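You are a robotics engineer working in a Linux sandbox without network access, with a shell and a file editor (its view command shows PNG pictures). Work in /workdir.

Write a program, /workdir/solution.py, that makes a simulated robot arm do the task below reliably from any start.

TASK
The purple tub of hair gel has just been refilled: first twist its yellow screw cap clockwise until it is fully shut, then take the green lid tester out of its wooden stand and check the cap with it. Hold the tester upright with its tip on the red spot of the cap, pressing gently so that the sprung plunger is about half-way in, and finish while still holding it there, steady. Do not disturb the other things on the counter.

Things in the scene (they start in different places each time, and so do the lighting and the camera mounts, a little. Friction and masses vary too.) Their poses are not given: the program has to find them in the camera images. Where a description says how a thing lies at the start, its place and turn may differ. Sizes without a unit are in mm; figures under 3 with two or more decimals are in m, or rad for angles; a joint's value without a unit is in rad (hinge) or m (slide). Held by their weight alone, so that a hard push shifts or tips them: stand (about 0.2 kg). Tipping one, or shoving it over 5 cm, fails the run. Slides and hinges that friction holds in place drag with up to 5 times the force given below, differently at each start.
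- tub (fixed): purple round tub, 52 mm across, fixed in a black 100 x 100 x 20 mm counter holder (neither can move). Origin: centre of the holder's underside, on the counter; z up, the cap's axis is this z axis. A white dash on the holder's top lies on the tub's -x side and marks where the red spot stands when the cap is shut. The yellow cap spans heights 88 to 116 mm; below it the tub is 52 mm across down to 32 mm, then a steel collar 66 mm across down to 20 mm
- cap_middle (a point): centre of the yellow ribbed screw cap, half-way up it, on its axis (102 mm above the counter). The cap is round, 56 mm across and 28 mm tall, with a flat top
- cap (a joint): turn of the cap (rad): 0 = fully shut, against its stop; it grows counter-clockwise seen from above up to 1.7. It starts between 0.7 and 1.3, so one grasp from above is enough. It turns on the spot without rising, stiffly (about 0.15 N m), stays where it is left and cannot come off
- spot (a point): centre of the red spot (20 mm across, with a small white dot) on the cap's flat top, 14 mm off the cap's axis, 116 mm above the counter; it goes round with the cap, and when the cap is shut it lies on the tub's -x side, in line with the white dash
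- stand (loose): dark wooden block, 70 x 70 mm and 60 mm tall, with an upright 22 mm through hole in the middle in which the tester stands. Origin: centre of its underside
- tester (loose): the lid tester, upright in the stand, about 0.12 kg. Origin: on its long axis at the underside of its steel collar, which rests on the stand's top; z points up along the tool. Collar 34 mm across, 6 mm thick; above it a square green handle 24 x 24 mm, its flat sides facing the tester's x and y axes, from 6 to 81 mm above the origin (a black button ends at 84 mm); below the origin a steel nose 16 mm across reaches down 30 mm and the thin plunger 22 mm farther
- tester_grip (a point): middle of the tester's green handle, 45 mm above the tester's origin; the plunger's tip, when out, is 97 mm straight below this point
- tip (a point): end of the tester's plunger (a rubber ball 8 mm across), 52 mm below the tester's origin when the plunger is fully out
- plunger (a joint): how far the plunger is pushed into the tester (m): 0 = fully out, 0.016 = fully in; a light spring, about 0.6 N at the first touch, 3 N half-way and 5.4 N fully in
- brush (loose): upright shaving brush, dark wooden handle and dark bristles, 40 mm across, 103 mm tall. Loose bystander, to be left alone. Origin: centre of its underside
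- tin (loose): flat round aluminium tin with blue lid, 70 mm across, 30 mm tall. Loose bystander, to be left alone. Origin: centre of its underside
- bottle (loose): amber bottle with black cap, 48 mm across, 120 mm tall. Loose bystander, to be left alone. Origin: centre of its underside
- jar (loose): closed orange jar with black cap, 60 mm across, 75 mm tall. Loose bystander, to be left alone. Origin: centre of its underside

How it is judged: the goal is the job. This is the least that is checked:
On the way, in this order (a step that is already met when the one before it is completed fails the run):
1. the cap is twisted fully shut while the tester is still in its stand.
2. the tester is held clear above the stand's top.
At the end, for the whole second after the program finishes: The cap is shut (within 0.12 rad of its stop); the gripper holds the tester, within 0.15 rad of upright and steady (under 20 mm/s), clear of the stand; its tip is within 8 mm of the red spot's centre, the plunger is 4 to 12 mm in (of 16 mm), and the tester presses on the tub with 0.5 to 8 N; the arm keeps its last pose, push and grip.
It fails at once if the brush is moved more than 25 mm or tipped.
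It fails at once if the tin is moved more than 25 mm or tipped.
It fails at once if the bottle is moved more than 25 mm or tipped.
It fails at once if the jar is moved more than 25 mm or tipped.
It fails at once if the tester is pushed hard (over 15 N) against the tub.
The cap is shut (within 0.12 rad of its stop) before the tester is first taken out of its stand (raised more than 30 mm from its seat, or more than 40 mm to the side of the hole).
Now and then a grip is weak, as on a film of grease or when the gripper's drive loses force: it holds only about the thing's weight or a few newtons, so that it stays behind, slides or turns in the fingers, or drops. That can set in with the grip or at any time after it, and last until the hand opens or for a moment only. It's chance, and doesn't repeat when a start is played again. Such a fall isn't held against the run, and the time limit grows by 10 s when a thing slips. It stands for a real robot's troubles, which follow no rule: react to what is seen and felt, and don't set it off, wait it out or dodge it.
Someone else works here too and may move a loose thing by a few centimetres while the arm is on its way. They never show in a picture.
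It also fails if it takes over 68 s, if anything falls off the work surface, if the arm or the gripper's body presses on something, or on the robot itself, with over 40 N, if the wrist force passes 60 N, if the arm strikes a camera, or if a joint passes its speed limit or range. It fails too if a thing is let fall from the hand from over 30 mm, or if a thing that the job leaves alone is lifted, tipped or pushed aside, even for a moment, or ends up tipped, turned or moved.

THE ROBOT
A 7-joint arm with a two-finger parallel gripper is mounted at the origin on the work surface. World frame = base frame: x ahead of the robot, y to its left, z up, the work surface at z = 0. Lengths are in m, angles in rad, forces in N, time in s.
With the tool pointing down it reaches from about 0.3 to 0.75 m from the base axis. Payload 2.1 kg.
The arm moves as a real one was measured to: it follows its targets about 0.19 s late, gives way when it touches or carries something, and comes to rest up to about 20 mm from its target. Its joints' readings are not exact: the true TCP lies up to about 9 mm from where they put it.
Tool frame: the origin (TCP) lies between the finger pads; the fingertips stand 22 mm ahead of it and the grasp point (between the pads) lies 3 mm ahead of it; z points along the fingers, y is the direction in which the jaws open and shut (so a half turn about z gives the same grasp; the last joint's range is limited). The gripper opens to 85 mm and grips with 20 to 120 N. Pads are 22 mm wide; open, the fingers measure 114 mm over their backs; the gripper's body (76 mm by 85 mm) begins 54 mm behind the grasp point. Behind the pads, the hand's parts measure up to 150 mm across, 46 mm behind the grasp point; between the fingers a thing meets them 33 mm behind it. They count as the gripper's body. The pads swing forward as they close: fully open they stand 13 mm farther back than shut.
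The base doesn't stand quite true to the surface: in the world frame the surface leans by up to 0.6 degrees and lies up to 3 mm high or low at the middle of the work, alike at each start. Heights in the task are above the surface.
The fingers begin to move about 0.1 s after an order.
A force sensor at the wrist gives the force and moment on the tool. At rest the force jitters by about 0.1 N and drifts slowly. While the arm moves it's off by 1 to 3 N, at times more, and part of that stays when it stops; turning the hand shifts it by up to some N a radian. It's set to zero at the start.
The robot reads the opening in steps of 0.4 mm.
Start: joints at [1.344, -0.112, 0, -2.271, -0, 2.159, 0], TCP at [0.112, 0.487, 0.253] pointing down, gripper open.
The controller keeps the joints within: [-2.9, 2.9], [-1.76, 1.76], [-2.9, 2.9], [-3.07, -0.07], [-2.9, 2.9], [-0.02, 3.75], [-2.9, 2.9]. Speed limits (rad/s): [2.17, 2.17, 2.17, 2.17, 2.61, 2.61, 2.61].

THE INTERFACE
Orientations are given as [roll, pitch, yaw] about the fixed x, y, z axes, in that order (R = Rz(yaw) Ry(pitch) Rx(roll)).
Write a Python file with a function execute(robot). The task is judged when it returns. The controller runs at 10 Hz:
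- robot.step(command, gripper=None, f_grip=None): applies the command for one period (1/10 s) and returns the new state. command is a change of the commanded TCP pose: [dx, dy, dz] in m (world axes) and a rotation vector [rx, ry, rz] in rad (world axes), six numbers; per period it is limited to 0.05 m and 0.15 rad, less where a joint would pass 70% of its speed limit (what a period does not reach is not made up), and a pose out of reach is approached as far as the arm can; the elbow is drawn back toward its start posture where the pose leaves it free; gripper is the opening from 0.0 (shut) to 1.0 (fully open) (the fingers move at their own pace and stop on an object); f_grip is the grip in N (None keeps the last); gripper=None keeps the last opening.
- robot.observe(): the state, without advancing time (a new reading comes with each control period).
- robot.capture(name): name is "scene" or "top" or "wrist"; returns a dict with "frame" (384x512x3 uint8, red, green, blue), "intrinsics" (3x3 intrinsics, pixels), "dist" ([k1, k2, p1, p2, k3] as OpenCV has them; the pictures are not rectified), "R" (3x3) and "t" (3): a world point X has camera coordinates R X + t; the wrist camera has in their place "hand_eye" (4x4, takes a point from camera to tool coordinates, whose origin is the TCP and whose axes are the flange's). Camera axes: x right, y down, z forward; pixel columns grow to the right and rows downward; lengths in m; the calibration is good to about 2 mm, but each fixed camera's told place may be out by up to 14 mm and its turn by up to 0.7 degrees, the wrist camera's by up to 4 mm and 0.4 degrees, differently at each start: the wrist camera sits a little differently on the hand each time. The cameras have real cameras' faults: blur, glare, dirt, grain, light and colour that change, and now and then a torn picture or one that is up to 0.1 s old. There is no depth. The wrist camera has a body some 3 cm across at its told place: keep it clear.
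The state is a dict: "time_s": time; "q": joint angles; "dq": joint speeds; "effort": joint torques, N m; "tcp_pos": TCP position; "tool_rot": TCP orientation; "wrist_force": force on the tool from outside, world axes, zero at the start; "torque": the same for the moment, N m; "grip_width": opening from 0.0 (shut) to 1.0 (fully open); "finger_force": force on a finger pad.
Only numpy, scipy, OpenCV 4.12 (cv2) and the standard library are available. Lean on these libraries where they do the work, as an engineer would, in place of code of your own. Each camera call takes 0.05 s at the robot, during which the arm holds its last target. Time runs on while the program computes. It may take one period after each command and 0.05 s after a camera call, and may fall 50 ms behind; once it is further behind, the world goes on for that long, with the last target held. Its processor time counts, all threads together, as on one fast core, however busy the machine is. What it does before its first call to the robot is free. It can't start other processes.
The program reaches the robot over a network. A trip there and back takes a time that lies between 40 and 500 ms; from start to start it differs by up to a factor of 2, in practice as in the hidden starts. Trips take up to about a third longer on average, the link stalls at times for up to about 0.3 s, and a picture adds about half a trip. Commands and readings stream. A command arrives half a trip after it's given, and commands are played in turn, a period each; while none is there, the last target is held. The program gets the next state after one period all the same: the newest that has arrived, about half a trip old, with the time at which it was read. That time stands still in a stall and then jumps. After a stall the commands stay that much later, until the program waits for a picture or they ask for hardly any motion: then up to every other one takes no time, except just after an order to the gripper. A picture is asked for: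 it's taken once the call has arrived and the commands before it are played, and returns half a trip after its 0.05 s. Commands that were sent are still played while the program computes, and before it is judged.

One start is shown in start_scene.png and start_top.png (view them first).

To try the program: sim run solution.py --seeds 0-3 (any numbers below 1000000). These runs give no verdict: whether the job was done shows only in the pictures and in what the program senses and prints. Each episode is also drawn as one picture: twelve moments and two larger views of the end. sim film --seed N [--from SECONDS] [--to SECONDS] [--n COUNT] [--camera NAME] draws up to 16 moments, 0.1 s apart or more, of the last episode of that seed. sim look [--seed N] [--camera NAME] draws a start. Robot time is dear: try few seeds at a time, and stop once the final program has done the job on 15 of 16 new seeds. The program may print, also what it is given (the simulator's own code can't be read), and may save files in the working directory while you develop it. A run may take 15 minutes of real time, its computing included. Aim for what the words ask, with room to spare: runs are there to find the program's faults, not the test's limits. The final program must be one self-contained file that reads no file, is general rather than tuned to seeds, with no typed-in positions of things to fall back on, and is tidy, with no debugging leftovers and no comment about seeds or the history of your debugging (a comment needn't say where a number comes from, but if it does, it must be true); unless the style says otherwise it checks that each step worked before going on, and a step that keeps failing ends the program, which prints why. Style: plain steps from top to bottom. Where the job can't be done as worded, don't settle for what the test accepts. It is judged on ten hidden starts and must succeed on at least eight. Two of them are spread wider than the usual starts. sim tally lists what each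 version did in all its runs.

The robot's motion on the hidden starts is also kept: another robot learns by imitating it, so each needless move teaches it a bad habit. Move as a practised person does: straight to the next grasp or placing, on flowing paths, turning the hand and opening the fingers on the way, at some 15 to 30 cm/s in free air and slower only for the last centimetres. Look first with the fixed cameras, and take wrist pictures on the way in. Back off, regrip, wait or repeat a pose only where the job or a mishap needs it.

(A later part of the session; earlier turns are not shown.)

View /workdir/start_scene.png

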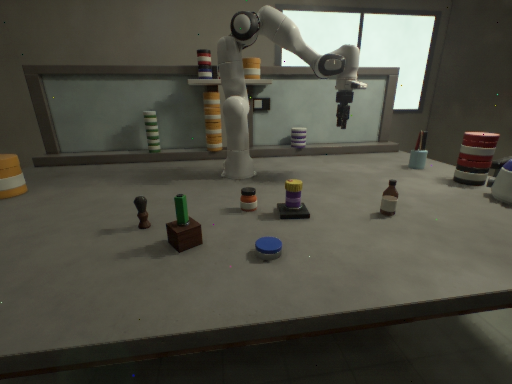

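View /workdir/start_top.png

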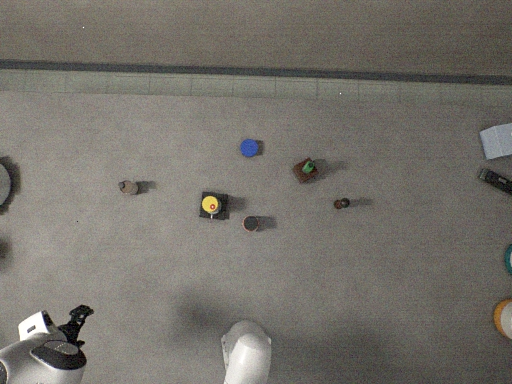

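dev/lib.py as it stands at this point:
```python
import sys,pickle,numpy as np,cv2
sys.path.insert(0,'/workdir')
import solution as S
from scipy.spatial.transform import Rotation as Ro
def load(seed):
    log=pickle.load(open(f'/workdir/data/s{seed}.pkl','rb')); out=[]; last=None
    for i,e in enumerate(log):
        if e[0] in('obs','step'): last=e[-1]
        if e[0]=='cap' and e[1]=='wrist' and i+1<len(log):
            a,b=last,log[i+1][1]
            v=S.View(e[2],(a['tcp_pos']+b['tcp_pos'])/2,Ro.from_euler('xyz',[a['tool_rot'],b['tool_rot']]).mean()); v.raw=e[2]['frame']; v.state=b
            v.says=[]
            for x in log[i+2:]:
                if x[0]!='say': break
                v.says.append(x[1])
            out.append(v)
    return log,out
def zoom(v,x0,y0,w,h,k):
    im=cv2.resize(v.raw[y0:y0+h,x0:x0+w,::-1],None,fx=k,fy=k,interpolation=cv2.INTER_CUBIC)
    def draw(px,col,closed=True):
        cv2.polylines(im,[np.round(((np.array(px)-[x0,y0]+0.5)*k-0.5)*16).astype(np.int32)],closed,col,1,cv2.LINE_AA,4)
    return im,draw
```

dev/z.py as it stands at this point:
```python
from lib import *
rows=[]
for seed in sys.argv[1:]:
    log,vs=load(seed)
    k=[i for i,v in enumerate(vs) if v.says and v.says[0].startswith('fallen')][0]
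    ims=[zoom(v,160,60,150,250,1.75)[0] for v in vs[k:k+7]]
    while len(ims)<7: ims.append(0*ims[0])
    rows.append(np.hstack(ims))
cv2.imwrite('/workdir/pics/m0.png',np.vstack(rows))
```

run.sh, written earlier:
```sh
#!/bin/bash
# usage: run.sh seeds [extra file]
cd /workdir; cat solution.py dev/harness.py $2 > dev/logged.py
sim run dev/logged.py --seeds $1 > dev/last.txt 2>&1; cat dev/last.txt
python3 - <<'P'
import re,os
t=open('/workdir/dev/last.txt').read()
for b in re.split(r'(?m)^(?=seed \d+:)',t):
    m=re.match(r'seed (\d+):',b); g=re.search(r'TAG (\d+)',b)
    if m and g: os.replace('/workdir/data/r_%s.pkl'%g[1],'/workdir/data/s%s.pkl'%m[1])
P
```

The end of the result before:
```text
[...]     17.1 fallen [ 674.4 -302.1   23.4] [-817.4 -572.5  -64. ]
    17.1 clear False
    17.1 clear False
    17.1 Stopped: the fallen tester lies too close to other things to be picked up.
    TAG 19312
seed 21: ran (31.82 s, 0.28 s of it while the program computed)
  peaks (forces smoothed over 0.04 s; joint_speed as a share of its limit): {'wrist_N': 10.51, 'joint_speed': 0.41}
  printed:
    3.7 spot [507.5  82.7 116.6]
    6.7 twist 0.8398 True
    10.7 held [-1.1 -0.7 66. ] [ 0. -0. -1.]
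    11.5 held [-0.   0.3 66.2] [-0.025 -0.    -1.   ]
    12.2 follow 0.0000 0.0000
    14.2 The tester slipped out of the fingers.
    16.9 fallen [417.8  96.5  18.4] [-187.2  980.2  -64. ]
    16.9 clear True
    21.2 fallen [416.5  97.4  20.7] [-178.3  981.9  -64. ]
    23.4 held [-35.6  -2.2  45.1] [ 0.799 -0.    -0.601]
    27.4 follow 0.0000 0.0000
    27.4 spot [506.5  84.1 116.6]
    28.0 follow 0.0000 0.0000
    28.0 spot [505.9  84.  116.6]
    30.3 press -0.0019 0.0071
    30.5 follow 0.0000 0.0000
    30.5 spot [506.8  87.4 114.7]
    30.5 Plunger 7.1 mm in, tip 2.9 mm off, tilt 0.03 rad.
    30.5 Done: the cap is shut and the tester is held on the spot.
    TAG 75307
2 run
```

```bash
cd /workdir/dev; cat > z.py <<'EOF'
from lib import *
log,vs=load(21)
ims=[zoom(v,200,110,90,90,6)[0] for v in (vs[-2],vs[-1])]
log,vs=load(20); ims.append(cv2.resize(vs[-1].raw[:,64:448,::-1],(540,540)))
cv2.imwrite('/workdir/pics/m0.png',np.hstack(ims))
EOF
python3 z.py; cp $(ls -t ../pics/film_*_21.png | head -1) ../pics/m1.png
```

View /workdir/pics/m0.png

View /workdir/pics/m1.png

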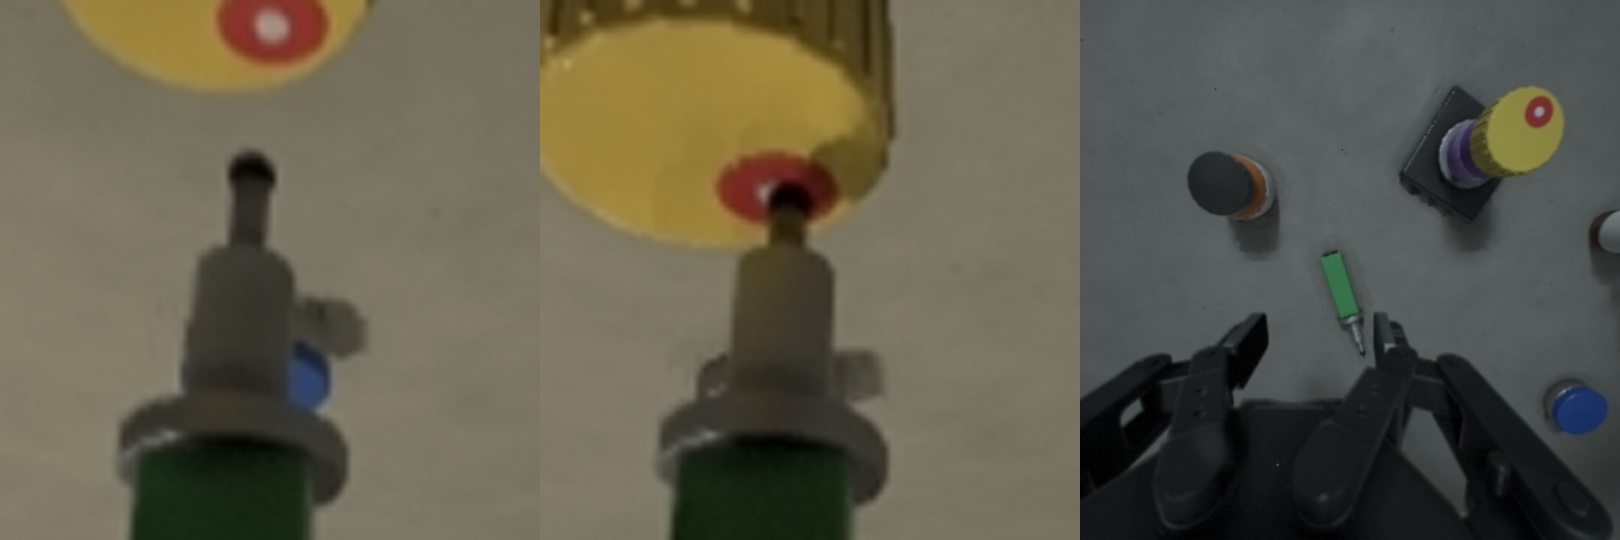

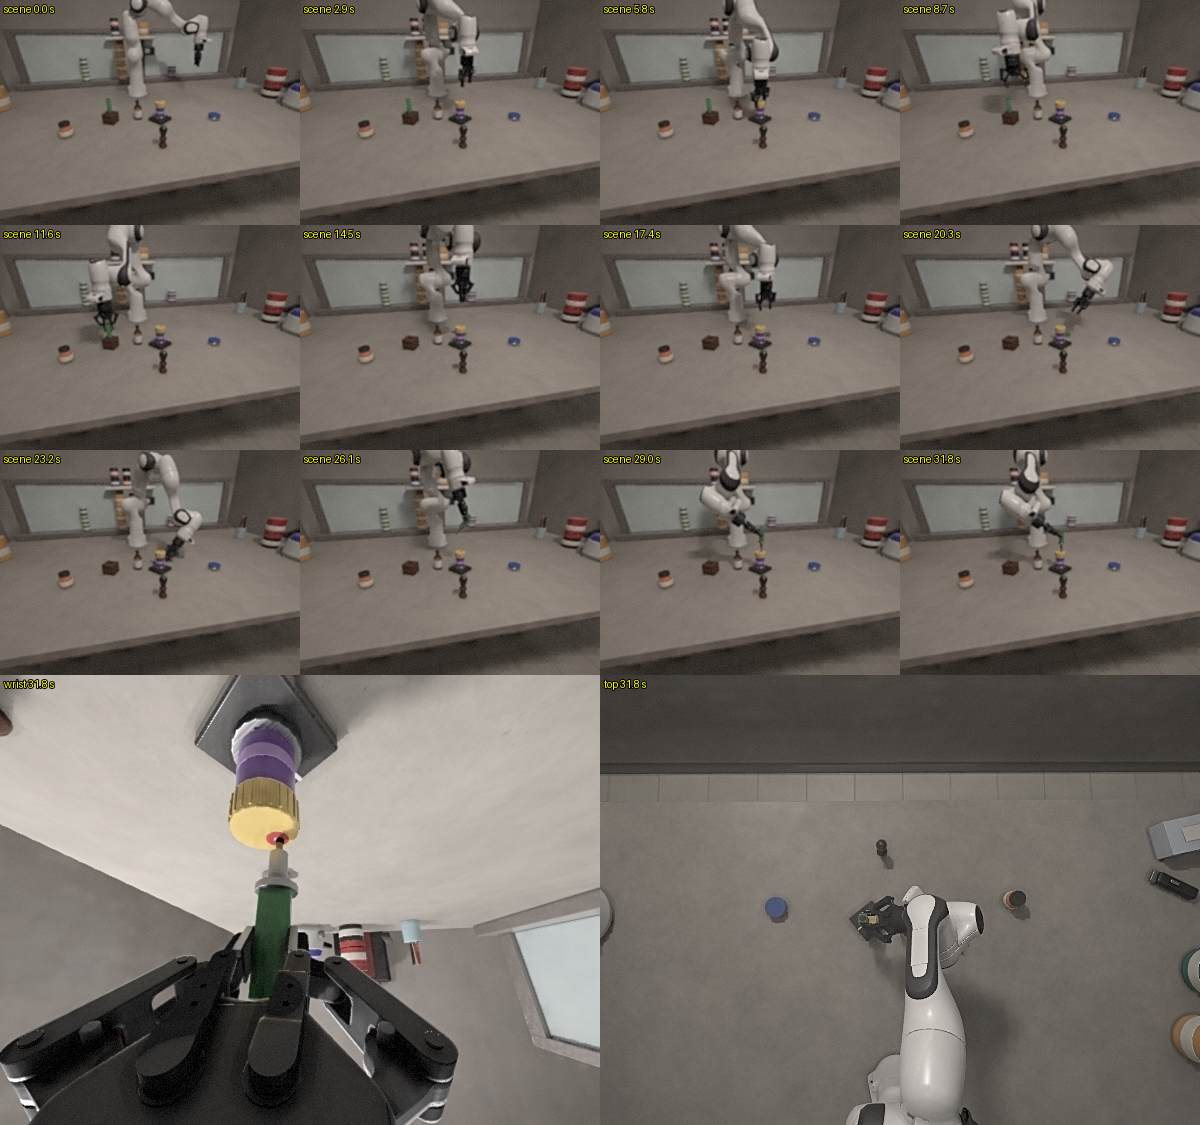

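```bash
cd /workdir; cat > dev/moved.py <<'EOF'

# emulate a stand moved 4.5 cm after the first wrist look, and a drop just above the hole
_see=see_tester; _cnt=[0]
def see_tester(view,guess):
    r=_see(view,guess); _cnt[0]+=1
    if _cnt[0]==1 and r: r=(r[0]+[-0.03,0.033,0],)+r[1:]
    return r
_step=_Rec.step
def _dstep(s,c,g=None,f=None):
    st=[e[-1] for e in s.log if e[0]=='step'][-1:] 
    if st and 0.2<st[0]['grip_width']<0.32 and st[0]['tcp_pos'][2]>0.15 and s.n==0: s.n=1
    if s.n: s.n+=1
    if 2<=s.n<=4: g=0.33
    return _step(s,c,g,f)
_Rec.step=_dstep
EOF
dev/run.sh 26-27 dev/moved.py | grep -v -e drawn -e locate; cat > dev/speed.py <<'EOF'
from lib import *
log=pickle.load(open(f'../data/s{sys.argv[1]}.pkl','rb'))
st={e[-1]['time_s']:e[-1] for e in log if e[0] in('obs','step')}; T=np.array(sorted(st)); P=np.array([st[t]['tcp_pos'] for t in T]); Y=np.unwrap([st[t]['tool_rot'][2] for t in T])
W=1800;im=np.full((700,W,3),255,np.uint8); X=T/T[-1]*(W-20)+10
def pl(x,y,c): cv2.polylines(im,[np.c_[x,y].astype(np.int32)],False,c,2,cv2.LINE_AA)
for k in range(4): cv2.line(im,(0,340-100*k),(W,340-100*k),(220,220,220))
for t in range(int(T[-1])+1): cv2.putText(im,str(t),(int(t/T[-1]*(W-20)+5),360),0,.5,(0,0,0))
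pl((X[1:]+X[:-1])/2,340-1000*np.linalg.norm(np.diff(P,axis=0),axis=1)/np.diff(T),(255,0,0))
pl((X[1:]+X[:-1])/2,340-100*np.abs(np.diff(Y))/np.diff(T),(0,160,0))
pl(X,690-1000*P[:,2],(0,0,255)); pl(X,690-100*np.array([st[t]['grip_width'] for t in T]),(0,0,0))
cv2.imwrite('../pics/m0.png',im)
EOF
```

```text
seed 26: ran (18.14 s, 0.07 s of it while the program computed)
  peaks (forces smoothed over 0.04 s; joint_speed as a share of its limit): {'wrist_N': 15.79, 'joint_speed': 0.41}
  printed:
    2.6 cap [534.2 100.4 115.8]
    3.2 cap [532.7 100.1 116.7]
    3.2 spot [522.   89.2 116.7]
    6.5 twist 0.8983 True
    8.7 tester [ 636.3 -266.7   59.8] 1.7236 1.0131
    9.4 tester [ 636.5 -262.    59.7] 0.0134 2.2643
    10.0 tester [ 635.7 -260.7   60.5] 0.2349 2.0425
    10.4 tester [ 636.3 -261.7   60.2] 0.2403 2.2807
    10.7 tester [ 635.8 -259.6   61. ] 0.2503 2.2528
    10.9 tester [ 635.4 -259.2   61.2] 0.2747 0.6245
    11.8 held [-3.2  2.1 66. ] [ 0. -0. -1.]
    12.6 held [-0.4  2.1 63.9] [-0.014 -0.    -1.   ]
    13.2 follow 0.0000 0.0000
    13.9 The tester slipped out of the fingers.
    14.9 tester [ 640.5 -267.8   60.6] 1.4632 0.4281
    16.4 fallen None
    16.5 fallen None
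    16.6 fallen None
    16.7 fallen None
    16.7 Stopped: the wrist camera does not show the fallen tester.
    TAG 29861
seed 27: ran (20.54 s)
  peaks (forces smoothed over 0.04 s; joint_speed as a share of its limit): {'wrist_N': 8.08, 'joint_speed': 0.41}
  printed:
    3.8 cap [ 609.  -271.7  115.1]
    4.4 cap [ 608.1 -268.1  116.7]
    4.4 spot [ 602.8 -282.4  116.7]
    8.3 twist 1.1093 True
    11.0 tester [469.6 148.4  62.1] 0.1476 0.3401
    11.8 tester [468.6 152.1  59. ] 0.0844 1.5787
    12.5 tester [467.6 154.7  59. ] 0.1762 0.4791
    13.5 held [-1.1  2.9 66. ] [ 0. -0. -1.]
    14.3 held [-0.8 -1.9 66. ] [-0.02 -0.   -1.  ]
    14.9 follow 0.0000 0.0000
    15.7 The tester slipped out of the fingers.
    17.2 tester [470.3 154.3  59.8] 1.1454 0.4516
    18.8 fallen None
    18.9 fallen None
    19.1 fallen None
    19.2 fallen None
    19.2 Stopped: the wrist camera does not show the fallen tester.
    TAG 39712
2 run
```

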